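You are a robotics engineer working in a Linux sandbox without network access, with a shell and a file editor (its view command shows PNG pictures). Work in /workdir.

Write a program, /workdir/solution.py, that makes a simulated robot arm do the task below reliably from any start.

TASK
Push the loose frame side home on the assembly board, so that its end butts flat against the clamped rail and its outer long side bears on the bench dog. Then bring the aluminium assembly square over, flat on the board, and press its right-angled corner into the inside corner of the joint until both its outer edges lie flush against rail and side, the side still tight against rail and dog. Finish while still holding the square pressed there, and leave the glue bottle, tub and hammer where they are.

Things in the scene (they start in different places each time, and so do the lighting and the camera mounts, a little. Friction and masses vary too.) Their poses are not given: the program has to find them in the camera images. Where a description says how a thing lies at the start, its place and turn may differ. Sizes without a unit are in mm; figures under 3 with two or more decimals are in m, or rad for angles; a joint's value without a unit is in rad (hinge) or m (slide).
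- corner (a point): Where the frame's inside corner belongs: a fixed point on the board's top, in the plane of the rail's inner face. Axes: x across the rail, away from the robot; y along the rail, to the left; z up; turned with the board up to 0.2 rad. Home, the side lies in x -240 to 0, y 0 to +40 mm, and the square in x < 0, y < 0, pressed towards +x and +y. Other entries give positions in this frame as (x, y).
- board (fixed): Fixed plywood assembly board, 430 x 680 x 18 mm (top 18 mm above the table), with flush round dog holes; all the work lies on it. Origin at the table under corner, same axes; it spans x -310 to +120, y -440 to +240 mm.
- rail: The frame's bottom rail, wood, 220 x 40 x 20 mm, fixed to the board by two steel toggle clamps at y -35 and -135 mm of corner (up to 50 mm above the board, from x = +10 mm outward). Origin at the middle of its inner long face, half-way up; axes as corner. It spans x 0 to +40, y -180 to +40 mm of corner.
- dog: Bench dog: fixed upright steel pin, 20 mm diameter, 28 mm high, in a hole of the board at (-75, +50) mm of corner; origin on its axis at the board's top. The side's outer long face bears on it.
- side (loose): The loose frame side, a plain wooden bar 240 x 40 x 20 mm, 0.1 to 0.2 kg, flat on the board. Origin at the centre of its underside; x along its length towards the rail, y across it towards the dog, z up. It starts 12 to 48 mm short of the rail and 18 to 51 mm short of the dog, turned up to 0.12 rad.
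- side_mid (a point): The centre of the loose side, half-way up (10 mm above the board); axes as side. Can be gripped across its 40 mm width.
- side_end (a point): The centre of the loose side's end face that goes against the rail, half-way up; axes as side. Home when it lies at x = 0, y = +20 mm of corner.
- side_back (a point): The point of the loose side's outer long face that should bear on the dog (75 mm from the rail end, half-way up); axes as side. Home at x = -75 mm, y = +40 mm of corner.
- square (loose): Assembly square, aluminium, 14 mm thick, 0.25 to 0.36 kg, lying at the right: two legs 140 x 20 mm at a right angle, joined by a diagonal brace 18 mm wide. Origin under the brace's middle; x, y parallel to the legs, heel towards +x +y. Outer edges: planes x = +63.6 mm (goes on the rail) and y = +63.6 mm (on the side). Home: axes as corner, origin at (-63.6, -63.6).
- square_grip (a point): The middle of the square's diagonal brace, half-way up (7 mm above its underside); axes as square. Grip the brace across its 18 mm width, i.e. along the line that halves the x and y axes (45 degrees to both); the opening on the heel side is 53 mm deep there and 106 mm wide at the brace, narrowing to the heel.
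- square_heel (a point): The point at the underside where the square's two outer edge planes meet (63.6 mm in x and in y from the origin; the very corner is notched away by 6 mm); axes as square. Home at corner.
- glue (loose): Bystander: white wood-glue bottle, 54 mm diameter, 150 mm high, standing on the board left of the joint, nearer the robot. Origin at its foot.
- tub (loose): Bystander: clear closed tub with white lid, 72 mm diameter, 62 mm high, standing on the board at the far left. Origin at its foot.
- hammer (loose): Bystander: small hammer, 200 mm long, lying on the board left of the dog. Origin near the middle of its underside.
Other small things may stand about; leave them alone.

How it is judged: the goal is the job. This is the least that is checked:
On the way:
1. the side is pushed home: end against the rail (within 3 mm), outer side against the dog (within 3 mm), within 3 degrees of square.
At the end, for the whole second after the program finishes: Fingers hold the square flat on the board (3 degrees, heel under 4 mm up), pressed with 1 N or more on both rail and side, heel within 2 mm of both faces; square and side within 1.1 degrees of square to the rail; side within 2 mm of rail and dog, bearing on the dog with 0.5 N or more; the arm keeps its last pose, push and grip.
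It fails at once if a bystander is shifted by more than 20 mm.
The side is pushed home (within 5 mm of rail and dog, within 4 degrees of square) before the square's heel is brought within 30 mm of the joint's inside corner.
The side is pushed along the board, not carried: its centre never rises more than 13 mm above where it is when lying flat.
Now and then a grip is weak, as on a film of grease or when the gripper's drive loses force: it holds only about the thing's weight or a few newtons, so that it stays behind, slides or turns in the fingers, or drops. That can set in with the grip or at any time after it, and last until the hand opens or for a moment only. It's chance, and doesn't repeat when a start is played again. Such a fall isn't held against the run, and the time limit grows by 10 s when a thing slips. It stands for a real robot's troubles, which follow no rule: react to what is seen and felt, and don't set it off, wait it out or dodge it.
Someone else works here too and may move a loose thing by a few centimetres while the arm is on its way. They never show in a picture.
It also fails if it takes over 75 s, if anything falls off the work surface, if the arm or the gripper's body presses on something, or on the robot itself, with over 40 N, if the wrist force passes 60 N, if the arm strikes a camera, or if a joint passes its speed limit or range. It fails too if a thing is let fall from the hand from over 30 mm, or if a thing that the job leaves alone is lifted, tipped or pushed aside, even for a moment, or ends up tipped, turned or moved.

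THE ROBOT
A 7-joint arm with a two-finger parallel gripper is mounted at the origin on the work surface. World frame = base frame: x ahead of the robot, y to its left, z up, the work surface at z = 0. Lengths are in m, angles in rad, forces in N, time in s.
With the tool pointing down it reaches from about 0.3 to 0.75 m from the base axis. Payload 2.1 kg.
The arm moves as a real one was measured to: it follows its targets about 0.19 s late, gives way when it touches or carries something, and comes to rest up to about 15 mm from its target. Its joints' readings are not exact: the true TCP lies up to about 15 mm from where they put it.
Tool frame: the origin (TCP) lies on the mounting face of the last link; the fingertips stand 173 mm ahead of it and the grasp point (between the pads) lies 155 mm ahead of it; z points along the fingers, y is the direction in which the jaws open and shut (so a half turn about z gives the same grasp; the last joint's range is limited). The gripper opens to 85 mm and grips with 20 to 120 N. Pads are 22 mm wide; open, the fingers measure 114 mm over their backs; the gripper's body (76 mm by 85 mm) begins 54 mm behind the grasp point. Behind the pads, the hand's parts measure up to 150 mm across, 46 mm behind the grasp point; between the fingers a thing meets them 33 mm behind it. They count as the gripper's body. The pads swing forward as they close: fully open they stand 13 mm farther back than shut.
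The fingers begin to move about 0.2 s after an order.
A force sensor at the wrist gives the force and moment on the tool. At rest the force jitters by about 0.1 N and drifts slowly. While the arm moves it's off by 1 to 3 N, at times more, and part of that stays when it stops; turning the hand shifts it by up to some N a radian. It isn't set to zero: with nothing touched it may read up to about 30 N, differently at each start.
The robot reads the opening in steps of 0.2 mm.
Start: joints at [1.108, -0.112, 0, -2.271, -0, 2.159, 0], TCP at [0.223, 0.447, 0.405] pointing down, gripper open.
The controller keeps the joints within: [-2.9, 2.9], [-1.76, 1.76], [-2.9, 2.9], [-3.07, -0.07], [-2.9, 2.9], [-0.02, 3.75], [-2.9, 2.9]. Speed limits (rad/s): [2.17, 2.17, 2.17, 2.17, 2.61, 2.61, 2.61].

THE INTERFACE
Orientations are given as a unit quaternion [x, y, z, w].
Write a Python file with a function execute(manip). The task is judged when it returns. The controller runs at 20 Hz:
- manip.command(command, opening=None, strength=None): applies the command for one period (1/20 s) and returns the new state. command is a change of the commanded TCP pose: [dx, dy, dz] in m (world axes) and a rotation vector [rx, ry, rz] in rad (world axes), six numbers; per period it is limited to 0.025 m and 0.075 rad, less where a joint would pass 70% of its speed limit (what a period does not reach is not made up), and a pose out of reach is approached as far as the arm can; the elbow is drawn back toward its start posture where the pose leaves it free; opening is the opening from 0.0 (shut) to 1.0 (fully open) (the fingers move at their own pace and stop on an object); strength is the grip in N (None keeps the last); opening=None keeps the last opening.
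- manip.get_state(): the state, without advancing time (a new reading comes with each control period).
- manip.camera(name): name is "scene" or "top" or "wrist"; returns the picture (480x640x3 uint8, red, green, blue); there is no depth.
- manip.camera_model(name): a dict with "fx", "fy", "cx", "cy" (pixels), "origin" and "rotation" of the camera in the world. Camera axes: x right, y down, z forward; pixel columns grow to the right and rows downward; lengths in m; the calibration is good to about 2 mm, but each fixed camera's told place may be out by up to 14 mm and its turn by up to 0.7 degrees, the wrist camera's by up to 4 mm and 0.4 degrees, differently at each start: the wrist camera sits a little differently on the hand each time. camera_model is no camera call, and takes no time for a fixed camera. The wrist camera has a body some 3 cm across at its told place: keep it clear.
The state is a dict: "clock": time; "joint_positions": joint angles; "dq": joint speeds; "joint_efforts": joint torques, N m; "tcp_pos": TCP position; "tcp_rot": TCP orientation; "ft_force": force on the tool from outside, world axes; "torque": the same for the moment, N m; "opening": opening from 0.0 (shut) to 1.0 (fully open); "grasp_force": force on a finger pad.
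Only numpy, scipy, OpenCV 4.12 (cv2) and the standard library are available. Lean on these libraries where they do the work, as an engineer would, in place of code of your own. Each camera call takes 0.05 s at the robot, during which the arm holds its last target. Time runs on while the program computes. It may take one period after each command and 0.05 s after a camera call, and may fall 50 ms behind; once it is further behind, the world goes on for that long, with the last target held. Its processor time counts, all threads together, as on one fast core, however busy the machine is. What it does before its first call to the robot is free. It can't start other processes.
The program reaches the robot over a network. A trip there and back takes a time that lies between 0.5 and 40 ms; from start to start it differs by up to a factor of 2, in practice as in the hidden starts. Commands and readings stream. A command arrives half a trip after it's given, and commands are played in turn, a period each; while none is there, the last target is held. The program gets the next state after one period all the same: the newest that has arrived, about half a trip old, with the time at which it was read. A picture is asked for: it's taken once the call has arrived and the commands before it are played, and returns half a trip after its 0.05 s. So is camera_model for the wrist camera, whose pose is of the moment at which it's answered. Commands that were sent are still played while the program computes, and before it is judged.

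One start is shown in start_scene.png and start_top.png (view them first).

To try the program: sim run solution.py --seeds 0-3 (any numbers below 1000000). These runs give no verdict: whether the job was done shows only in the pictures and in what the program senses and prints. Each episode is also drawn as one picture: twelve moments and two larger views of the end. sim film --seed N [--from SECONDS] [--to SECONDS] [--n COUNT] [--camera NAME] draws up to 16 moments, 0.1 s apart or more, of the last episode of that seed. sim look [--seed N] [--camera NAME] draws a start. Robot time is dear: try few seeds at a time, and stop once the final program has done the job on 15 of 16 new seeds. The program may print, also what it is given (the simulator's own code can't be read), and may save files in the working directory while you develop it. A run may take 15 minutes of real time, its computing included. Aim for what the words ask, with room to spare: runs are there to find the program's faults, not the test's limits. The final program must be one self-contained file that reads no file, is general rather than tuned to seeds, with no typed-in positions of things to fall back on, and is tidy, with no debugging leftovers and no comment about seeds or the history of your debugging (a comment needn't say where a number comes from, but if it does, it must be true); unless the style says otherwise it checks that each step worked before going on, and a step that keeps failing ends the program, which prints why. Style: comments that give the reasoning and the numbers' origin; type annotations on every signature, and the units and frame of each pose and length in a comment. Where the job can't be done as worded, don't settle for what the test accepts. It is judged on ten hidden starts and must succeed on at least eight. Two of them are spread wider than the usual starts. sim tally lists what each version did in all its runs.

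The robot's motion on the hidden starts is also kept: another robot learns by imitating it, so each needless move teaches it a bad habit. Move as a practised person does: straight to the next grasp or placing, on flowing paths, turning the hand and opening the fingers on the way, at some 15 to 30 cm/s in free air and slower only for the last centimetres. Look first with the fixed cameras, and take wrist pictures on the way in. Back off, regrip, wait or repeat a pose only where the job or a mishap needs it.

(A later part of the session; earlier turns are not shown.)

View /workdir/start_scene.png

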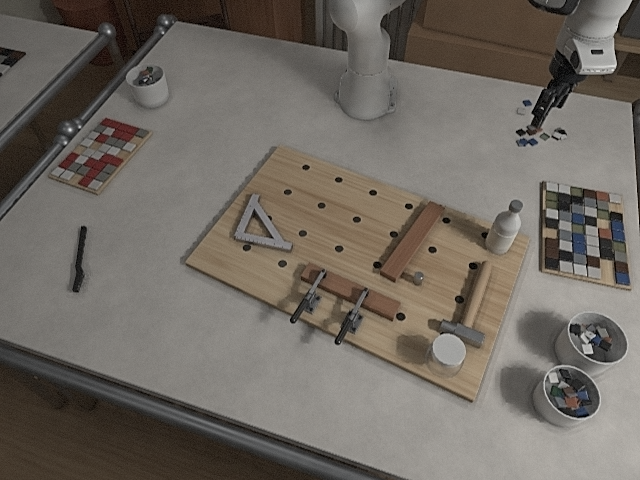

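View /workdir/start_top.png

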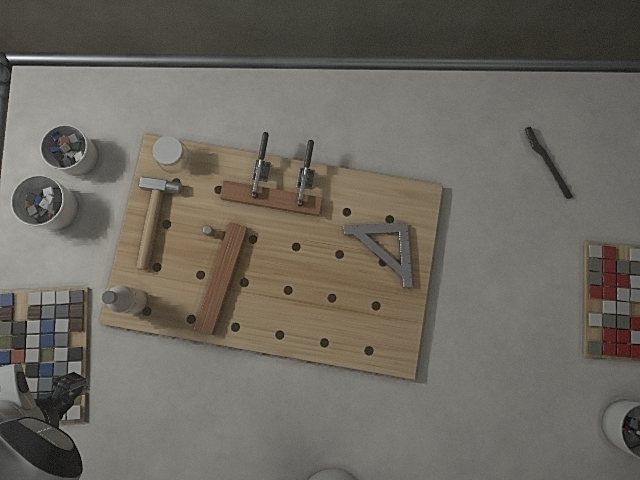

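```bash
cd /workdir; cat > dev/w.py <<'E'
import pickle,cv2,numpy as np
from scipy.spatial.transform import Rotation as R
ims=[pickle.load(open(f"data/s{i}.pkl","rb"))["wrist"][0][290:480,100:620,::-1] for i in range(16)]
cv2.imwrite("pics/m.png",np.vstack([np.hstack(ims[i*4:i*4+4]) for i in range(4)]))
for i in range(3):
    d=pickle.load(open(f"data/s{i}.pkl","rb")); s=d["state"]; m=d["wrist"][1]
    r=R.from_quat(s["tcp_rot"])
    print(r.inv().apply(m["origin"]-s["tcp_pos"]),(r.inv()*R.from_quat(m["rotation"])).as_matrix().round(4))
E
python3 dev/w.py
cat > dev/dyn.py <<'E'
import numpy as np, pickle
from scipy.spatial.transform import Rotation as R
def execute(manip):
    s=manip.get_state(); p=s["tcp_pos"].copy(); yaw=1.108; log=[]; pics=[]
    def step(d,dy=0,o=None):
        nonlocal p,yaw
        s=manip.command([*d,0,0,dy],opening=o); p=p+d; yaw+=dy; log.append((p.copy(),yaw,s)); return s
    def go(q,y,T,o=None):
        n=int(T*20); u=np.linspace(0,1,n+1); u=u*u*(3-2*u); d=np.array(q)-p; dy=y-yaw
        for k in np.diff(u): step(d*k,dy*k,o)
    def hold(T):
        for _ in range(int(T*20)): step(np.zeros(3))
    def pic():
        a=manip.get_state(); im=manip.camera("wrist"); b=manip.get_state(); m=manip.camera_model("wrist"); c=manip.get_state()
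        pics.append((im,m,a,b,c)); print(a["clock"],b["clock"],c["clock"])
    go([0.5,0.0,0.39],0,2.5); pic(); hold(1);pic()
    go([0.5,0.0,0.30],0,1); hold(1);pic()
    go([0.5,-0.25,0.30],1.5,2,0.5); hold(1);pic()
    go([0.45,-0.12,0.25],-0.8,2.5); hold(1);pic()
    for ax in range(3):
        for sg in (1,-1):
            for _ in range(20): step(np.eye(3)[ax]*0.0005*sg)
            hold(.3)
    f0=manip.get_state()["ft_force"]
    for _ in range(100):
        s=step(np.array([0,0,-0.001]))
        if s["ft_force"][2]-f0[2]>12: break
    hold(1); pic()
    for _ in range(20): step(np.array([0,0,0.001]))
    pickle.dump((log,pics),open("/workdir/data/dyn.pkl","wb"))
E
sim run dev/dyn.py --seeds 3
cat > dev/p.py <<'E'
import pickle,numpy as np,cv2
from scipy.spatial.transform import Rotation as R
np.set_printoptions(precision=1,suppress=True,linewidth=200)
log,pics=pickle.load(open("data/dyn.pkl","rb"))
for i,(p,y,s) in enumerate(log):
    if i%4==0 or i>400:
        e=(R.from_quat(s["tcp_rot"])*(R.from_euler("z",y)*R.from_euler("x",np.pi)).inv()).as_rotvec()
        print("%.2f"%s["clock"],p*1e3,(s["tcp_pos"]-p)*1e3,np.degrees(e),s["ft_force"],s["torque"]*10,"%.2f %.2f %.2f %.2f"%(y,*s["joint_positions"][[0,2,6]]))
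cv2.imwrite("pics/m2.png",np.vstack([np.hstack([p[0] for p in pics[i:i+3]]) for i in (0,3)])[...,::-1])
E
python3 dev/p.py
```

View /workdir/pics/m.png

View /workdir/pics/m2.png

```text
[-0.08245379  0.01318892  0.03151384] [[-1.300e-03  9.485e-01  3.169e-01]
 [-1.000e+00 -1.200e-03 -3.000e-04]
 [ 1.000e-04 -3.169e-01  9.485e-01]]
[-0.08245859  0.01318914  0.03152014] [[-1.300e-03  9.485e-01  3.168e-01]
 [-1.000e+00 -1.200e-03 -3.000e-04]
 [ 1.000e-04 -3.168e-01  9.485e-01]]
[-0.08245507  0.01319683  0.03152066] [[-1.300e-03  9.485e-01  3.169e-01]
 [-1.000e+00 -1.200e-03 -3.000e-04]
 [ 1.000e-04 -3.169e-01  9.485e-01]]
seed 3: ran (27.04 s)
  peaks (forces smoothed over 0.04 s; joint_speed as a share of its limit): {'wrist_N': 15.29, 'joint_speed': 0.57}
  printed:
    2.4833 2.5833 2.625
    3.625 3.7167 3.7583
    5.7583 5.85 5.8917
    8.8917 8.9917 9.025
    12.525 12.6167 12.6583
    24.5583 24.6583 24.7
seed 3 drawn, picture: /workdir/pics/film_17_3.png
1 run
0.03 [223.7 447.  405.5] [-0.3  0.5  0. ] [ 0.1 -0.   0.1] [ 3.1 -0.1  0.3] [ 0.  -0.4 -0.3] 1.11 1.11 -0.00 0.00
0.23 [231.1 435.  405.1] [-7.3 12.3  0.4] [ 0.1 -0.   1.7] [ 2.6  0.2 -0.1] [ 0.2 -0.1 -0.1] 1.08 1.11 -0.00 -0.00
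0.43 [247.  409.3 404.2] [-14.8  33.    0.5] [0.  0.1 4.2] [ 1.9  1.2 -0.2] [ 1.   0.2 -0.2] 1.01 1.10 -0.01 -0.00
0.63 [269.8 372.5 402.9] [-18.2  49.4  -1.3] [-0.3  0.5  6.4] [2.6 0.7 1.7] [ 0.8 -0.2 -0.2] 0.92 1.07 -0.04 0.00
0.83 [297.6 327.5 401.3] [-20.9  59.   -0.9] [-0.3  1.   7.7] [ 2.8  3.1 -1.9] [ 0.5 -0.4 -0.1] 0.81 1.02 -0.07 0.01
1.03 [328.8 277.  399.6] [-23.3  63.6   0.3] [-0.3  1.1  8.6] [ 2.   1.7 -1.5] [ 0.4 -0.5 -0.2] 0.69 0.96 -0.12 0.02
1.23 [361.7 223.8 397.7] [-25.1  64.2   1.2] [-0.3  1.2  9.2] [1.9 1.  0.8] [ 0.2 -0.5 -0.1] 0.55 0.88 -0.17 0.03
1.43 [394.6 170.5 395.9] [-26.5  61.6   2. ] [-0.1  1.3  9.2] [4.  0.7 1.6] [ 0.1 -0.3 -0.2] 0.42 0.79 -0.22 0.03
1.63 [425.8 120.  394.2] [-27.9  56.2   2.8] [0.2 1.2 8.8] [ 2.2 -1.3  0.7] [-0.1 -0.6 -0. ] 0.30 0.69 -0.27 0.03
1.83 [453.6  75.  392.6] [-32.6  47.5   3.5] [0.8 0.7 7.9] [ 2.6 -2.7  0.8] [-0.5  0.1  0. ] 0.19 0.60 -0.31 0.03
2.03 [476.3  38.3 391.3] [-32.1  38.3   4.8] [0.8 0.3 6.6] [0.9 0.1 1. ] [-0.4  0.2 -0. ] 0.09 0.53 -0.35 0.03
2.23 [492.3  12.5 390.4] [-25.9  26.9   4.8] [0.  0.1 5.1] [ 3.7 -1.3  0.9] [-0.5  0.2 -0.1] 0.03 0.46 -0.37 0.03
2.43 [499.7   0.5 390. ] [-16.   12.9   3.5] [-0.5  0.2  3. ] [ 3.1 -1.1  1.6] [-0.2  0.  -0. ] 0.00 0.41 -0.37 0.03
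2.77 [500.   0. 390.] [-3.2 -2.4  0.7] [-0.7  0.4  0.5] [ 3.  -0.5  0.1] [0.2 0.2 0. ] -0.00 0.37 -0.37 0.03
2.98 [500.   0. 390.] [-2.7 -0.6  0.6] [-0.7  0.4  0.5] [ 2.7 -0.4 -0.1] [0.5 0.3 0.1] -0.00 0.36 -0.35 0.03
3.17 [500.   0. 390.] [-2.7 -0.2  1. ] [-0.8  0.3  0.5] [2.6 0.2 0.1] [0.5 0.3 0.1] -0.00 0.33 -0.33 0.03
3.38 [500.   0. 390.] [-2.8 -0.4  1.2] [-0.8  0.3  0.3] [ 2.9 -0.5  0.2] [ 0.5  0.3 -0. ] -0.00 0.31 -0.31 0.03
3.58 [500.   0. 390.] [-2.8 -0.3  1.2] [-0.8  0.3  0.3] [ 2.6 -0.4  0.1] [ 0.4  0.3 -0.1] -0.00 0.29 -0.28 0.03
3.91 [500.    0.  384.5] [-2.8 -0.3  6.6] [-0.8  0.3  0.1] [ 2.6 -0.2 -0. ] [0.5 0.3 0. ] -0.00 0.26 -0.26 0.03
4.11 [500.    0.  364.6] [-2.  -0.2 24.1] [-0.8  0.4  0. ] [ 2.7 -0.3  0.9] [0.5 0.5 0. ] -0.00 0.25 -0.25 0.03
4.31 [500.    0.  338.3] [ 0.7  0.3 35.9] [-0.9  0.2 -0.2] [ 3.5 -0.7  1.1] [0.5 0.1 0. ] -0.00 0.24 -0.23 0.03
4.51 [500.    0.  314.1] [ 1.4  0.6 32.8] [-0.9  0.3 -0.2] [ 3.   0.3 -0.3] [ 0.5  0.3 -0. ] -0.00 0.22 -0.22 0.03
4.71 [500.    0.  300.7] [ 1.5  0.6 19.7] [-0.9  0.5 -0.2] [ 3.6  0.3 -0.4] [ 0.6  0.2 -0. ] -0.00 0.21 -0.20 0.02
4.91 [500.   0. 300.] [2.  0.5 4. ] [-1.   0.7 -0.2] [ 2.4  0.7 -0.9] [0.5 0.2 0.1] 0.00 0.19 -0.19 0.01
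5.11 [500.   0. 300.] [2.4 0.4 1. ] [-1.   0.8 -0.2] [ 2.7 -0.6  0.3] [ 0.5 -0.1  0. ] 0.00 0.18 -0.18 0.01
5.31 [500.   0. 300.] [2.4 0.3 1. ] [-1.   0.8 -0.2] [ 2.9 -0.3  0. ] [0.5 0.1 0. ] 0.00 0.17 -0.17 0.01
5.51 [500.   0. 300.] [2.4 0.3 1. ] [-0.9  0.8 -0.2] [ 2.8 -0.4  0. ] [0.6 0.1 0. ] 0.00 0.16 -0.15 0.01
5.71 [500.   0. 300.] [2.4 0.3 0.9] [-0.9  0.8 -0.2] [ 2.9 -0.1  0.3] [0.6 0.2 0.1] 0.00 0.15 -0.14 0.01
6.04 [500.  -4. 300.] [2.5 4.2 0.9] [-0.9  0.8 -1.6] [ 2.8 -0.3  0.3] [ 0.5  0.1 -0.1] 0.02 0.13 -0.13 0.01
6.24 [500.  -20.3 300. ] [ 2.5 17.8  0.9] [-0.9  0.7 -5.8] [2.  0.7 0.5] [ 1.2  0.1 -0. ] 0.12 0.12 -0.13 -0.02
6.44 [500.  -46.3 300. ] [ 2.2 29.8  0.9] [-0.9  0.7 -9.9] [ 3.1  0.2 -0.7] [ 0.9  0.1 -0.1] 0.28 0.10 -0.13 -0.13
6.64 [500.  -79.1 300. ] [ 0.9 37.7  1. ] [ -0.9   0.7 -12.9] [3.4 1.7 0.7] [ 0.6 -0.  -0.2] 0.47 0.05 -0.13 -0.32
6.84 [ 500.  -115.6  300. ] [-2.  41.8  1.8] [ -0.8   0.6 -14.7] [ 2.8  0.5 -1.7] [ 0.2  0.  -0.1] 0.69 -0.00 -0.14 -0.58
7.04 [ 500.  -152.9  300. ] [-3.6 42.9  3.2] [ -0.7   0.3 -15.4] [ 3.3 -1.3 -0.2] [ 0.1  0.  -0.1] 0.92 -0.06 -0.15 -0.86
7.24 [ 500.  -187.9  300. ] [-4.2 41.   3.4] [ -0.7  -0.  -14.8] [ 4.   0.3 -0.7] [-0.2 -0.1 -0.1] 1.13 -0.13 -0.16 -1.16
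7.44 [ 500.  -217.7  300. ] [-4.4 35.8  2.9] [ -0.8  -0.3 -12.9] [ 2.9 -0.2  0.1] [-0.2 -0.1 -0.1] 1.31 -0.19 -0.16 -1.44
7.64 [ 500.  -239.3  300. ] [-4.5 26.3  2.2] [-1.  -0.6 -9.9] [ 2.4 -0.5  0.6] [-0.3 -0.1 -0.2] 1.44 -0.24 -0.16 -1.68
7.84 [ 500.  -249.5  300. ] [-4.5 13.2  1.4] [-1.2 -0.7 -5.6] [ 1.8 -1.9  0.5] [-0.5 -0.2 -0.2] 1.50 -0.29 -0.16 -1.86
8.04 [ 500. -250.  300.] [-3.5  2.   0.7] [-1.2 -0.6 -1.6] [ 2.6 -0.4  0.2] [-0.6 -0.2 -0.1] 1.50 -0.32 -0.15 -1.95
8.24 [ 500. -250.  300.] [-2.   1.4  0.1] [-1.1 -0.6 -0.6] [ 2.6 -0.1 -0.1] [ 0.1 -0.3 -0.2] 1.50 -0.33 -0.14 -1.97
8.44 [ 500. -250.  300.] [-1.2  2.7  0. ] [-1.  -0.6 -0.4] [2.9 0.2 0.2] [ 0.  -0.3 -0.2] 1.50 -0.33 -0.13 -1.97
8.64 [ 500. -250.  300.] [-1.2  2.6 -0. ] [-1.  -0.6 -0.4] [ 2.3 -0.1  0.2] [-0.1 -0.2 -0.3] 1.50 -0.34 -0.12 -1.97
8.84 [ 500. -250.  300.] [-1.3  2.4 -0.1] [-0.9 -0.7 -0.4] [ 2.4 -0.1 -0. ] [-0.1 -0.2 -0.2] 1.50 -0.35 -0.11 -1.97
9.18 [ 499.5 -248.7  299.5] [-0.7  1.1  0.4] [-0.8 -0.7  0.9] [ 2.7 -0.   0.1] [-0.1 -0.3 -0.3] 1.48 -0.36 -0.10 -1.97
9.38 [ 497.3 -243.1  297.3] [ 1.4 -4.6  2.5] [-0.8 -0.7  6.2] [2.2 0.  0.2] [-0.4 -0.1 -0.1] 1.38 -0.36 -0.10 -1.96
9.57 [ 493.8 -233.9  293.8] [  5.5 -11.8   5.4] [-0.7 -0.6 10.9] [ 3.  -0.8  1.4] [-0.4 -0.3 -0.1] 1.22 -0.36 -0.09 -1.88
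9.78 [ 489.2 -221.9  289.2] [  8.8 -17.9   5.2] [-0.3 -0.1 14.5] [ 2.6 -0.1  1. ] [-0.5 -0.3 -0.2] 1.00 -0.36 -0.09 -1.72
9.97 [ 483.8 -208.   283.8] [ 12.2 -21.    3.1] [ 0.2  0.8 17.1] [ 3.1 -0.8 -1. ] [-0.4 -0.3 -0.1] 0.76 -0.34 -0.09 -1.50
10.18 [ 478.  -192.8  278. ] [ 15.1 -21.6   2.4] [ 0.4  1.  18.8] [ 1.9 -0.1  0.1] [-0.5 -0.4 -0. ] 0.49 -0.32 -0.09 -1.24
10.38 [ 472.  -177.2  272. ] [ 16.1 -21.3   2.6] [ 0.4  1.  19.6] [2.4 1.2 0.3] [-0.3 -0.1 -0.1] 0.21 -0.30 -0.09 -0.95
10.57 [ 466.2 -162.   266.2] [ 16.  -20.5   2.6] [ 0.4  1.  19.3] [ 2.9 -0.1 -0.7] [-0.3 -0.   0.1] -0.06 -0.27 -0.09 -0.66
10.78 [ 460.8 -148.1  260.8] [ 15.3 -19.    2.1] [ 0.4  1.  18.1] [ 2.1  0.3 -2. ] [0.  0.2 0. ] -0.30 -0.24 -0.09 -0.36
10.97 [ 456.2 -136.1  256.2] [ 14.1 -16.7   1.2] [ 0.4  1.  15.8] [ 3.7 -0.5  0.3] [0.4 0.2 0.1] -0.52 -0.22 -0.09 -0.09
11.18 [ 452.7 -126.9  252.7] [ 12.4 -14.    0.1] [ 0.4  1.  12.7] [ 2.8  0.4 -0.6] [0.4 0.4 0. ] -0.68 -0.20 -0.09 0.15
11.38 [ 450.5 -121.3  250.5] [ 10.3 -10.6  -1.4] [0.4 1.  8.5] [3.4 0.5 0.5] [0.6 0.2 0. ] -0.78 -0.18 -0.09 0.34
11.57 [ 450. -120.  250.] [ 7.9 -6.5 -3. ] [0.4 1.1 3.5] [2.4 0.1 0.4] [0.7 0.3 0. ] -0.80 -0.18 -0.09 0.45
11.78 [ 450. -120.  250.] [ 6.7 -4.5 -3.6] [0.4 1.1 1.2] [ 2.7 -0.4 -0. ] [0.6 0.3 0. ] -0.80 -0.18 -0.09 0.50
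11.97 [ 450. -120.  250.] [ 6.8 -3.9 -3.3] [0.4 1.  0.8] [ 2.8 -0.3 -0.2] [0.5 0.1 0.2] -0.80 -0.18 -0.09 0.51
12.18 [ 450. -120.  250.] [ 7.  -3.  -3.3] [0.4 1.  0.8] [ 3.  -0.2  0.4] [0.6 0.2 0.1] -0.80 -0.18 -0.09 0.51
12.38 [ 450. -120.  250.] [ 7.2 -2.3 -3.3] [0.4 1.  0.8] [ 2.5 -0.3  0.1] [0.7 0.  0.2] -0.80 -0.18 -0.08 0.51
12.71 [ 450.5 -120.   250. ] [ 6.7 -2.3 -3.3] [0.4 1.  0.7] [ 2.7 -0.3 -0.1] [0.6 0.2 0.1] -0.80 -0.18 -0.08 0.51
12.91 [ 452.5 -120.   250. ] [ 4.7 -2.3 -3.3] [0.4 1.  0.7] [ 3.  -0.1  0. ] [0.6 0.3 0.2] -0.80 -0.19 -0.07 0.51
13.11 [ 454.5 -120.   250. ] [ 3.  -1.8 -3.3] [0.4 0.9 0.7] [ 2.8 -0.6 -0.1] [0.8 0.1 0.1] -0.80 -0.19 -0.07 0.51
13.31 [ 456.5 -120.   250. ] [ 1.2 -1.2 -3.2] [0.5 0.9 0.7] [ 2.5 -0.3  0.1] [0.6 0.1 0.2] -0.80 -0.19 -0.06 0.51
13.51 [ 458.5 -120.   250. ] [-0.6 -0.8 -3.1] [0.5 0.9 0.7] [ 2.8 -0.3 -0.1] [0.6 0.2 0.1] -0.80 -0.20 -0.06 0.51
13.71 [ 460. -120.  250.] [-1.2 -0.4 -2.4] [0.5 0.7 0.7] [ 2.6 -0.4 -0.1] [0.7 0.3 0.1] -0.80 -0.20 -0.06 0.52
13.91 [ 460. -120.  250.] [-0.1 -0.3 -1.5] [0.4 0.6 0.7] [ 2.9 -0.2  0. ] [0.7 0.2 0.3] -0.80 -0.20 -0.05 0.52
14.11 [ 458.5 -120.   250. ] [ 1.6 -0.3 -1.3] [0.5 0.6 0.7] [ 2.7 -0.1 -0.1] [0.6 0.3 0. ] -0.80 -0.20 -0.05 0.52
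14.31 [ 456.5 -120.   250. ] [ 3.5 -0.6 -1.4] [0.5 0.6 0.7] [ 2.8 -0.1 -0.1] [0.7 0.3 0.1] -0.80 -0.21 -0.05 0.52
14.51 [ 454.5 -120.   250. ] [ 5.4 -1.1 -1.4] [0.5 0.6 0.6] [ 2.7  0.  -0.1] [0.7 0.3 0.2] -0.80 -0.21 -0.05 0.52
14.71 [ 452.5 -120.   250. ] [ 7.2 -1.6 -1.4] [0.5 0.6 0.5] [ 2.5 -0.1 -0. ] [0.6 0.4 0.2] -0.80 -0.21 -0.04 0.52
14.91 [ 450.5 -120.   250. ] [ 8.6 -1.9 -1.8] [0.5 0.6 0.5] [ 2.6 -0.3  0.1] [0.6 0.4 0.2] -0.80 -0.22 -0.04 0.52
15.11 [ 450. -120.  250.] [ 7.8 -2.  -2.9] [0.6 0.8 0.4] [2.8 0.1 0.3] [0.6 0.3 0.2] -0.80 -0.22 -0.04 0.52
15.31 [ 450.  -119.5  250. ] [ 7.3 -2.6 -3.5] [0.6 0.9 0.4] [ 2.7 -0.3 -0.1] [0.5 0.1 0.2] -0.80 -0.22 -0.04 0.52
15.51 [ 450.  -117.5  250. ] [ 7.3 -4.2 -3.4] [0.6 0.9 0.4] [ 3.1 -0.4  0.1] [0.6 0.1 0.2] -0.80 -0.22 -0.04 0.52
15.71 [ 450.  -115.5  250. ] [ 7.4 -4.6 -3.5] [0.6 0.9 0.6] [ 3.2 -0.6  0.1] [0.6 0.2 0.3] -0.80 -0.22 -0.03 0.52
15.91 [ 450.  -113.5  250. ] [ 7.4 -4.6 -3.5] [0.7 0.9 0.6] [ 3.1 -0.3 -0. ] [0.6 0.1 0.1] -0.80 -0.22 -0.03 0.52
16.11 [ 450.  -111.5  250. ] [ 7.3 -4.7 -3.4] [0.7 0.9 0.6] [ 2.5 -0.4 -0.5] [0.5 0.1 0.1] -0.80 -0.22 -0.03 0.53
16.31 [ 450. -110.  250.] [ 7.3 -4.4 -3.4] [0.7 0.9 0.6] [ 2.9 -0.4  0.3] [0.5 0.2 0.3] -0.80 -0.22 -0.02 0.53
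16.51 [ 450. -110.  250.] [ 7.2 -2.9 -3.4] [0.7 0.9 0.6] [ 2.7 -0.6 -0.1] [0.6 0.1 0.1] -0.80 -0.22 -0.02 0.53
16.71 [ 450.  -111.5  250. ] [ 7.1 -1.2 -3.3] [0.7 0.9 0.6] [ 2.7 -0.5  0.2] [0.5 0.2 0.1] -0.80 -0.22 -0.02 0.53
16.91 [ 450.  -113.5  250. ] [ 7.1  0.6 -3.3] [0.7 0.9 0.5] [2.9 0.  0.1] [0.7 0.1 0.1] -0.80 -0.22 -0.02 0.53
17.11 [ 450.  -115.5  250. ] [ 6.8  1.3 -3.3] [0.7 0.9 0.4] [ 3.2 -0.1  0.4] [0.5 0.1 0.1] -0.80 -0.23 -0.02 0.53
17.31 [ 450.  -117.5  250. ] [ 6.4  1.5 -3.3] [0.7 0.9 0.1] [ 3.1 -0.1 -0.1] [0.6 0.1 0.1] -0.80 -0.23 -0.02 0.53
17.51 [ 450.  -119.5  250. ] [ 6.   2.  -3.2] [ 0.7  0.9 -0. ] [ 2.8 -0.2 -0.1] [0.6 0.2 0.2] -0.80 -0.23 -0.02 0.53
17.71 [ 450. -120.  250.] [ 5.6  0.9 -3.2] [ 0.7  0.9 -0.2] [3.2 0.1 0.2] [0.5 0.1 0.1] -0.80 -0.24 -0.02 0.53
17.91 [ 450.  -120.   250.5] [ 5.4  0.1 -3.7] [ 0.7  0.9 -0.3] [ 2.5 -0.1 -0.1] [0.6 0.1 0.1] -0.80 -0.24 -0.02 0.53
18.11 [ 450.  -120.   252.5] [ 5.4  0.1 -5.6] [ 0.7  0.9 -0.3] [ 2.5 -0.4 -0. ] [0.6 0.3 0.2] -0.80 -0.24 -0.02 0.53
18.31 [ 450.  -120.   254.5] [ 5.6  0.  -6.4] [ 0.7  0.7 -0.3] [3.1 0.1 0.4] [0.6 0.2 0.1] -0.80 -0.24 -0.02 0.53
18.51 [ 450.  -120.   256.5] [ 6.  -0.1 -6.5] [ 0.6  0.5 -0.3] [ 3.3 -0.3  0.3] [0.6 0.3 0.3] -0.80 -0.24 -0.02 0.53
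18.71 [ 450.  -120.   258.5] [ 6.3 -0.3 -6.5] [ 0.6  0.3 -0.3] [ 2.7  0.  -0.5] [0.6 0.3 0.2] -0.80 -0.24 -0.02 0.53
18.91 [ 450. -120.  260.] [ 6.5 -0.4 -6.2] [ 0.5  0.  -0.3] [ 3.2  0.  -0. ] [0.6 0.4 0.2] -0.80 -0.24 -0.02 0.53
19.11 [ 450. -120.  260.] [ 6.8 -0.6 -4.6] [ 0.5 -0.1 -0.3] [ 2.7 -0.2 -0.2] [0.7 0.5 0.1] -0.80 -0.24 -0.02 0.53
19.31 [ 450.  -120.   258.5] [ 6.8 -0.7 -2.8] [ 0.4 -0.2 -0.3] [ 2.8 -0.3 -0.3] [0.7 0.4 0.1] -0.80 -0.24 -0.02 0.53
19.51 [ 450.  -120.   256.5] [ 6.8 -0.8 -0.8] [ 0.4 -0.2 -0.4] [ 2.9 -0.5 -0. ] [0.7 0.5 0.1] -0.80 -0.24 -0.02 0.53
19.71 [ 450.  -120.   254.5] [ 6.3 -0.7  0.7] [ 0.5 -0.1 -0.4] [ 3.  -0.3 -0. ] [0.7 0.5 0.2] -0.80 -0.24 -0.02 0.53
19.91 [ 450.  -120.   252.5] [ 5.4 -0.6  2. ] [ 0.5  0.  -0.4] [ 2.7 -0.2  0.2] [0.7 0.5 0.2] -0.80 -0.24 -0.02 0.53
20.11 [ 450.  -120.   250.5] [ 4.7 -0.4  3.2] [ 0.5  0.1 -0.4] [ 2.6 -0.4 -0.1] [0.7 0.4 0.2] -0.80 -0.24 -0.02 0.53
20.31 [ 450. -120.  250.] [ 3.9 -0.2  3. ] [ 0.6  0.2 -0.4] [ 2.4 -0.2  0.2] [0.6 0.4 0.2] -0.80 -0.24 -0.02 0.53
20.51 [ 450. -120.  249.] [ 3.6 -0.2  3.7] [ 0.6  0.3 -0.4] [ 2.5 -0.2  0.6] [0.6 0.4 0.2] -0.80 -0.24 -0.02 0.53
20.71 [ 450. -120.  245.] [ 3.5 -0.1  7.3] [ 0.6  0.3 -0.4] [ 2.7 -0.7  0.2] [0.5 0.4 0.2] -0.80 -0.24 -0.02 0.53
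20.76 [ 450. -120.  244.] [ 3.4 -0.1  7.8] [ 0.6  0.4 -0.4] [ 2.6 -0.5  0.1] [0.6 0.3 0.2] -0.80 -0.24 -0.02 0.53
20.81 [ 450. -120.  243.] [ 3.3 -0.1  8.2] [ 0.6  0.4 -0.4] [ 3.  -0.3  0.1] [ 0.6  0.3 -0.1] -0.80 -0.24 -0.02 0.53
20.86 [ 450. -120.  242.] [ 3.2 -0.1  8.4] [ 0.6  0.5 -0.4] [ 2.9 -0.7  0.2] [0.6 0.4 0.1] -0.80 -0.24 -0.02 0.53
20.91 [ 450. -120.  241.] [ 3.1 -0.1  8.5] [ 0.6  0.5 -0.4] [ 2.9 -0.3  0.4] [0.5 0.3 0.2] -0.80 -0.24 -0.02 0.53
20.96 [ 450. -120.  240.] [ 3.1 -0.1  8.5] [ 0.6  0.5 -0.4] [ 2.8 -0.1  0.5] [0.6 0.3 0.2] -0.80 -0.24 -0.02 0.53
21.01 [ 450. -120.  239.] [ 3.  -0.1  8.4] [ 0.6  0.5 -0.4] [ 2.8 -0.1  0.1] [0.6 0.4 0.2] -0.80 -0.24 -0.02 0.53
21.06 [ 450. -120.  238.] [ 3.  -0.1  8.3] [ 0.6  0.5 -0.4] [ 2.5 -0.2 -0.1] [0.5 0.3 0.2] -0.80 -0.24 -0.02 0.53
21.11 [ 450. -120.  237.] [ 3.  -0.1  8.2] [ 0.6  0.5 -0.4] [ 2.5 -0.2  0.3] [0.6 0.2 0.2] -0.80 -0.24 -0.02 0.53
21.16 [ 450. -120.  236.] [ 3.  -0.1  8.1] [ 0.6  0.5 -0.4] [ 3.1 -0.1  0.3] [0.6 0.4 0.2] -0.80 -0.24 -0.02 0.53
21.21 [ 450. -120.  235.] [ 3.  -0.1  8. ] [ 0.6  0.5 -0.4] [ 3.5 -0.3  0. ] [0.6 0.3 0.1] -0.80 -0.24 -0.02 0.53
21.26 [ 450. -120.  234.] [ 3.1 -0.1  8. ] [ 0.6  0.5 -0.4] [2.6 0.1 0.2] [0.6 0.3 0.2] -0.80 -0.24 -0.02 0.53
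21.31 [ 450. -120.  233.] [ 3.1 -0.1  7.9] [ 0.6  0.5 -0.4] [ 2.8 -0.3  0.2] [0.6 0.2 0.1] -0.80 -0.24 -0.02 0.53
21.36 [ 450. -120.  232.] [ 3.1 -0.1  7.9] [ 0.6  0.5 -0.4] [2.5 0.2 0.2] [0.6 0.3 0.2] -0.80 -0.24 -0.02 0.53
21.41 [ 450. -120.  231.] [ 3.1 -0.1  7.9] [ 0.6  0.5 -0.4] [ 2.8 -0.1  0.4] [0.6 0.3 0.1] -0.80 -0.24 -0.02 0.53
21.46 [ 450. -120.  230.] [ 3.1 -0.1  7.9] [ 0.6  0.5 -0.4] [2.8 0.  0.8] [0.6 0.3 0.2] -0.80 -0.24 -0.02 0.53
21.51 [ 450. -120.  229.] [ 3.1 -0.1  7.9] [ 0.6  0.5 -0.4] [2.8 0.2 0.5] [0.6 0.3 0.2] -0.80 -0.24 -0.02 0.53
21.56 [ 450. -120.  228.] [ 3.1 -0.1  8. ] [ 0.6  0.5 -0.4] [2.5 0.2 0.6] [0.5 0.2 0.3] -0.80 -0.24 -0.02 0.53
21.61 [ 450. -120.  227.] [ 3.1 -0.1  7.9] [ 0.6  0.5 -0.4] [ 2.5 -0.3  0.3] [0.6 0.2 0.1] -0.80 -0.24 -0.02 0.53
21.66 [ 450. -120.  226.] [ 3.2 -0.1  8. ] [ 0.6  0.5 -0.4] [ 2.4 -0.4  0.5] [0.6 0.2 0.2] -0.80 -0.24 -0.02 0.53
21.71 [ 450. -120.  225.] [ 3.2 -0.1  8. ] [ 0.6  0.5 -0.4] [3.  0.  0.6] [0.7 0.2 0.2] -0.80 -0.24 -0.02 0.53
21.76 [ 450. -120.  224.] [ 3.2 -0.1  8. ] [ 0.6  0.6 -0.4] [ 3.2 -0.   0.4] [0.7 0.2 0.2] -0.80 -0.24 -0.02 0.53
21.81 [ 450. -120.  223.] [ 3.2 -0.1  8. ] [ 0.5  0.6 -0.4] [ 2.9 -0.3  0.7] [0.6 0.2 0.2] -0.80 -0.24 -0.02 0.53
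21.86 [ 450. -120.  222.] [ 3.2 -0.1  8. ] [ 0.5  0.6 -0.4] [ 3.3 -0.1  0.3] [0.7 0.3 0.2] -0.80 -0.24 -0.02 0.53
21.91 [ 450. -120.  221.] [ 3.2 -0.1  7.9] [ 0.5  0.6 -0.4] [ 3.   0.2 -0. ] [0.7 0.2 0.1] -0.80 -0.24 -0.02 0.53
21.96 [ 450. -120.  220.] [ 3.2 -0.1  7.9] [ 0.5  0.6 -0.4] [ 2.5 -0.1  0.1] [0.7 0.2 0.2] -0.80 -0.24 -0.02 0.53
22.01 [ 450. -120.  219.] [ 3.2 -0.1  7.9] [ 0.5  0.6 -0.4] [2.9 0.  0.3] [0.6 0.2 0.2] -0.80 -0.24 -0.02 0.53
22.06 [ 450. -120.  218.] [ 3.2 -0.1  7.9] [ 0.5  0.6 -0.4] [ 2.9 -0.1 -0.3] [0.7 0.3 0.1] -0.80 -0.24 -0.02 0.53
22.11 [ 450. -120.  217.] [ 3.2 -0.1  7.9] [ 0.5  0.6 -0.4] [ 3.3 -0.8  0.2] [0.7 0.3 0.2] -0.80 -0.24 -0.02 0.53
22.16 [ 450. -120.  216.] [ 3.2 -0.1  7.9] [ 0.5  0.6 -0.4] [ 2.8 -0.4 -0.4] [0.6 0.2 0.2] -0.80 -0.24 -0.02 0.53
22.21 [ 450. -120.  215.] [ 3.2 -0.1  7.9] [ 0.5  0.6 -0.4] [ 3.  -0.4  0.1] [0.6 0.2 0.2] -0.80 -0.24 -0.02 0.53
22.26 [ 450. -120.  214.] [ 3.2 -0.1  7.9] [ 0.5  0.6 -0.4] [2.5 0.1 0.6] [0.6 0.2 0.2] -0.80 -0.24 -0.01 0.53
22.31 [ 450. -120.  213.] [ 3.2 -0.1  7.9] [ 0.5  0.6 -0.4] [2.3 0.1 0.4] [0.7 0.2 0.2] -0.80 -0.24 -0.01 0.53
22.36 [ 450. -120.  212.] [ 3.1 -0.1  7.9] [ 0.5  0.6 -0.4] [2.1 0.4 0.5] [0.6 0.3 0.1] -0.80 -0.24 -0.01 0.53
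22.41 [ 450. -120.  211.] [ 3.1 -0.1  7.9] [ 0.5  0.6 -0.4] [ 2.5 -0.   0.6] [0.6 0.3 0.2] -0.80 -0.24 -0.01 0.53
22.46 [ 450. -120.  210.] [ 3.1 -0.1  7.9] [ 0.5  0.6 -0.4] [2.2 0.2 0.7] [0.6 0.3 0.3] -0.80 -0.24 -0.01 0.53
22.51 [ 450. -120.  209.] [ 3.1 -0.1  7.9] [ 0.5  0.6 -0.4] [2.3 0.  0.7] [0.7 0.3 0.3] -0.80 -0.24 -0.01 0.53
22.56 [ 450. -120.  208.] [ 3.1 -0.1  7.9] [ 0.5  0.6 -0.4] [ 2.9 -0.3  0.3] [0.7 0.3 0.1] -0.80 -0.24 -0.01 0.53
22.61 [ 450. -120.  207.] [ 3.  -0.1  7.9] [ 0.5  0.6 -0.4] [ 3.1 -0.5  0.6] [0.8 0.2 0.1] -0.80 -0.24 -0.01 0.53
22.66 [ 450. -120.  206.] [ 3.  -0.1  7.9] [ 0.5  0.6 -0.4] [ 3.  -0.1  0.6] [0.6 0.3 0.2] -0.80 -0.24 -0.01 0.53
22.71 [ 450. -120.  205.] [ 3.  -0.1  7.9] [ 0.5  0.6 -0.4] [ 2.8 -0.3  0.8] [0.7 0.3 0.2] -0.80 -0.24 -0.01 0.53
22.76 [ 450. -120.  204.] [ 3.  -0.1  7.9] [ 0.5  0.6 -0.4] [3.2 0.3 0.3] [0.7 0.2 0.2] -0.80 -0.24 -0.01 0.53
22.81 [ 450. -120.  203.] [ 2.9 -0.1  7.9] [ 0.5  0.6 -0.4] [ 2.9 -0.3  0.1] [0.7 0.2 0.2] -0.80 -0.24 -0.01 0.53
22.86 [ 450. -120.  202.] [ 2.9 -0.1  7.9] [ 0.5  0.6 -0.4] [ 3.1 -0.3 -0.1] [0.7 0.3 0.2] -0.80 -0.24 -0.01 0.53
22.91 [ 450. -120.  201.] [ 2.9 -0.1  7.8] [ 0.5  0.6 -0.4] [2.9 0.1 0.4] [0.6 0.2 0.2] -0.80 -0.24 -0.01 0.53
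22.96 [ 450. -120.  200.] [ 2.8 -0.1  7.8] [ 0.5  0.6 -0.4] [ 2.8 -0.4  0.9] [0.7 0.3 0.2] -0.80 -0.24 -0.01 0.53
23.01 [ 450. -120.  199.] [ 2.8 -0.1  7.8] [ 0.4  0.6 -0.4] [ 3.4 -0.5  0.2] [0.7 0.3 0.3] -0.80 -0.24 -0.01 0.53
23.06 [ 450. -120.  198.] [ 2.8 -0.1  8.4] [ 0.4  0.5 -0.4] [-0.7  1.4  8.7] [ 3.2 11.9 -0.7] -0.80 -0.24 -0.01 0.53
23.11 [ 450. -120.  197.] [ 2.8 -0.   9.5] [ 0.4  0.5 -0.4] [1.3 0.1 5.7] [ 0.6  5.4 -0.1] -0.80 -0.24 -0.01 0.53
23.16 [ 450. -120.  196.] [ 2.8 -0.1 10.5] [ 0.4  0.5 -0.4] [1.4 0.3 5.5] [ 1.6  5.6 -0.1] -0.80 -0.24 -0.01 0.53
23.21 [ 450. -120.  195.] [ 2.8 -0.1 11.5] [ 0.4  0.5 -0.4] [1.2 0.2 5.8] [ 1.5  6.  -0.3] -0.80 -0.24 -0.01 0.53
23.26 [ 450. -120.  194.] [ 2.8 -0.1 12.5] [ 0.4  0.5 -0.4] [1.  0.4 6.1] [ 1.6  6.5 -0.3] -0.80 -0.24 -0.01 0.53
23.31 [ 450. -120.  193.] [ 2.8 -0.1 13.5] [ 0.4  0.5 -0.4] [0.8 0.6 6.8] [ 1.7  7.4 -0.3] -0.80 -0.24 -0.01 0.53
23.36 [ 450. -120.  192.] [ 2.8 -0.  14.4] [ 0.4  0.5 -0.4] [0.8 0.6 7.9] [ 1.9  8.5 -0.4] -0.80 -0.24 -0.01 0.53
23.41 [ 450. -120.  191.] [ 2.7 -0.  15.4] [ 0.4  0.5 -0.4] [0.1 0.7 9. ] [ 2.1  9.7 -0.5] -0.80 -0.24 -0.01 0.53
23.46 [ 450. -120.  190.] [ 2.7 -0.  16.4] [ 0.4  0.5 -0.4] [-0.   0.9 10. ] [ 2.2 10.8 -0.6] -0.80 -0.24 -0.01 0.53
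23.51 [ 450. -120.  189.] [ 2.7 -0.  17.4] [ 0.4  0.5 -0.4] [-0.5  0.8 10.8] [ 2.4 11.9 -0.6] -0.80 -0.24 -0.01 0.53
23.56 [ 450. -120.  188.] [ 2.7 -0.  18.3] [ 0.4  0.5 -0.4] [-0.8  1.5 12.1] [ 2.4 13.  -0.7] -0.80 -0.24 -0.01 0.53
23.61 [ 450. -120.  188.] [ 2.6  0.  18.3] [ 0.4  0.5 -0.4] [-1.  1. 13.] [ 2.7 14.1 -0.6] -0.80 -0.24 -0.01 0.53
23.66 [ 450. -120.  188.] [ 2.6  0.  18.3] [ 0.4  0.4 -0.4] [-1.4  1.2 14.1] [ 2.8 15.1 -0.7] -0.80 -0.24 -0.01 0.53
23.71 [ 450. -120.  188.] [ 2.6  0.  18.3] [ 0.4  0.4 -0.4] [-1.8  1.2 14.5] [ 2.9 16.1 -0.9] -0.80 -0.24 -0.01 0.53
23.76 [ 450. -120.  188.] [ 2.6  0.  18.3] [ 0.4  0.4 -0.4] [-1.6  1.6 14.5] [ 2.9 16.  -0.8] -0.80 -0.24 -0.01 0.53
23.81 [ 450. -120.  188.] [ 2.6  0.  18.3] [ 0.4  0.4 -0.4] [-1.8  1.4 14.8] [ 2.9 16.  -0.8] -0.80 -0.24 -0.01 0.53
23.86 [ 450. -120.  188.] [ 2.6  0.  18.3] [ 0.4  0.4 -0.4] [-1.5  1.7 14.5] [ 2.9 16.  -0.8] -0.80 -0.24 -0.01 0.53
23.91 [ 450. -120.  188.] [ 2.6  0.  18.3] [ 0.4  0.4 -0.4] [-1.6  1.6 14.6] [ 3.  15.9 -0.8] -0.80 -0.24 -0.01 0.53
23.96 [ 450. -120.  188.] [ 2.6  0.  18.3] [ 0.4  0.4 -0.4] [-1.7  1.3 14.6] [ 2.9 16.1 -0.8] -0.80 -0.24 -0.01 0.53
24.01 [ 450. -120.  188.] [ 2.6  0.  18.3] [ 0.4  0.4 -0.4] [-1.5  1.5 14.9] [ 2.8 16.1 -0.7] -0.80 -0.24 -0.01 0.53
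24.06 [ 450. -120.  188.] [ 2.6  0.  18.3] [ 0.4  0.4 -0.4] [-1.8  1.5 14.5] [ 2.9 16.  -0.8] -0.80 -0.24 -0.01 0.53
24.11 [ 450. -120.  188.] [ 2.6  0.  18.3] [ 0.4  0.4 -0.4] [-1.7  1.3 14.6] [ 2.9 15.9 -0.9] -0.80 -0.24 -0.01 0.53
24.16 [ 450. -120.  188.] [ 2.6  0.  18.3] [ 0.4  0.4 -0.4] [-1.6  1.2 14.4] [ 2.9 16.  -0.9] -0.80 -0.24 -0.01 0.53
24.21 [ 450. -120.  188.] [ 2.6  0.  18.3] [ 0.4  0.4 -0.4] [-1.6  1.4 14.7] [ 2.9 16.  -0.8] -0.80 -0.24 -0.01 0.53
24.26 [ 450. -120.  188.] [ 2.6  0.  18.3] [ 0.4  0.4 -0.4] [-1.7  1.3 14.7] [ 2.9 16.  -0.8] -0.80 -0.24 -0.01 0.53
24.31 [ 450. -120.  188.] [ 2.6  0.  18.3] [ 0.4  0.4 -0.4] [-1.7  1.2 14.5] [ 2.9 16.  -0.9] -0.80 -0.24 -0.01 0.53
24.36 [ 450. -120.  188.] [ 2.6  0.  18.3] [ 0.4  0.4 -0.4] [-1.8  1.3 14.4] [ 2.9 16.  -0.7] -0.80 -0.24 -0.01 0.53
24.41 [ 450. -120.  188.] [ 2.6  0.  18.3] [ 0.4  0.4 -0.4] [-1.6  1.5 14.7] [ 2.9 16.  -0.8] -0.80 -0.24 -0.01 0.53
24.46 [ 450. -120.  188.] [ 2.6  0.  18.3] [ 0.4  0.4 -0.4] [-1.7  1.7 14.6] [ 2.8 16.  -0.8] -0.80 -0.24 -0.01 0.53
24.51 [ 450. -120.  188.] [ 2.6  0.  18.3] [ 0.4  0.4 -0.4] [-1.6  1.3 14.8] [ 2.8 15.9 -0.9] -0.80 -0.24 -0.01 0.53
24.56 [ 450. -120.  188.] [ 2.6  0.  18.3] [ 0.4  0.4 -0.4] [-1.6  1.5 14.6] [ 2.8 16.  -0.6] -0.80 -0.24 -0.01 0.53
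24.75 [ 450. -120.  189.] [ 2.6  0.  17.3] [ 0.4  0.4 -0.4] [-1.7  1.4 14.7] [ 2.9 15.9 -0.9] -0.80 -0.24 -0.01 0.53
24.80 [ 450. -120.  190.] [ 2.6  0.  16.3] [ 0.4  0.4 -0.4] [-1.7  1.3 14.7] [ 2.8 16.1 -0.7] -0.80 -0.24 -0.01 0.53
24.85 [ 450. -120.  191.] [ 2.6  0.  15.3] [ 0.4  0.4 -0.4] [-1.7  1.4 14.9] [ 2.9 15.9 -0.8] -0.80 -0.24 -0.01 0.53
24.90 [ 450. -120.  192.] [ 2.6  0.  14.3] [ 0.4  0.4 -0.4] [-1.7  1.5 14.7] [ 2.9 16.  -0.8] -0.80 -0.24 -0.01 0.53
24.95 [ 450. -120.  193.] [ 2.6  0.  13.3] [ 0.4  0.4 -0.4] [-1.5  1.4 14.7] [ 2.9 16.  -0.9] -0.80 -0.24 -0.01 0.53
25.00 [ 450. -120.  194.] [ 2.6  0.  12.3] [ 0.4  0.4 -0.4] [-1.8  1.2 14.8] [ 2.8 16.  -0.8] -0.80 -0.24 -0.01 0.53
25.05 [ 450. -120.  195.] [ 2.6  0.  11.3] [ 0.4  0.4 -0.4] [-1.8  1.4 14.2] [ 2.9 15.8 -0.8] -0.80 -0.24 -0.01 0.53
25.10 [ 450. -120.  196.] [ 2.6  0.  10.3] [ 0.4  0.4 -0.4] [-1.6  1.4 13.8] [ 2.8 15.6 -0.8] -0.80 -0.24 -0.01 0.53
25.15 [ 450. -120.  197.] [2.6 0.  9.3] [ 0.4  0.4 -0.4] [-1.3  1.5 13.2] [ 2.8 15.4 -0.8] -0.80 -0.24 -0.01 0.53
25.20 [ 450. -120.  198.] [2.6 0.  8.4] [ 0.4  0.4 -0.4] [-0.4  1.1 11.6] [ 2.3 11.8 -0.7] -0.80 -0.24 -0.01 0.53
25.25 [ 450. -120.  199.] [2.6 0.  7.4] [ 0.4  0.4 -0.4] [ 0.   1.1 10.9] [ 2.  11.3 -0.4] -0.80 -0.24 -0.01 0.53
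25.30 [ 450. -120.  200.] [2.6 0.  6.4] [ 0.4  0.4 -0.4] [-0.4  1.  10.3] [ 2.  11.1 -0.4] -0.80 -0.24 -0.01 0.53
25.35 [ 450. -120.  201.] [2.6 0.  5.4] [ 0.4  0.4 -0.4] [-0.1  0.9  9.6] [ 2.3 10.8 -0.5] -0.80 -0.24 -0.01 0.53
25.40 [ 450. -120.  202.] [2.6 0.  4.4] [ 0.4  0.4 -0.4] [-0.2  0.9  9. ] [ 2.2 10.6 -0.4] -0.80 -0.24 -0.01 0.53
25.45 [ 450. -120.  203.] [2.6 0.  3.5] [ 0.4  0.4 -0.4] [0.  0.9 8.5] [ 2.3 10.3 -0.4] -0.80 -0.24 -0.01 0.53
25.50 [ 450. -120.  204.] [2.6 0.  2.5] [ 0.4  0.4 -0.4] [-0.2  0.7  7.8] [ 2.2 10.  -0.4] -0.80 -0.24 -0.01 0.53
25.55 [ 450. -120.  205.] [2.6 0.  1.5] [ 0.4  0.4 -0.4] [0.4 0.8 7.1] [ 2.2  8.4 -0.4] -0.80 -0.24 -0.01 0.53
25.60 [ 450. -120.  206.] [2.6 0.  0.5] [ 0.4  0.4 -0.4] [0.7 0.4 6. ] [ 1.5  7.4 -0.2] -0.80 -0.24 -0.01 0.53
25.65 [ 450. -120.  207.] [ 2.7  0.  -0.5] [ 0.4  0.4 -0.4] [0.9 0.5 5.5] [ 1.7  7.1 -0.2] -0.80 -0.24 -0.01 0.53
25.70 [ 450. -120.  208.] [ 2.7  0.  -1.4] [ 0.4  0.4 -0.4] [0.8 0.4 4.8] [ 1.7  6.8 -0.2] -0.80 -0.24 -0.01 0.53
```

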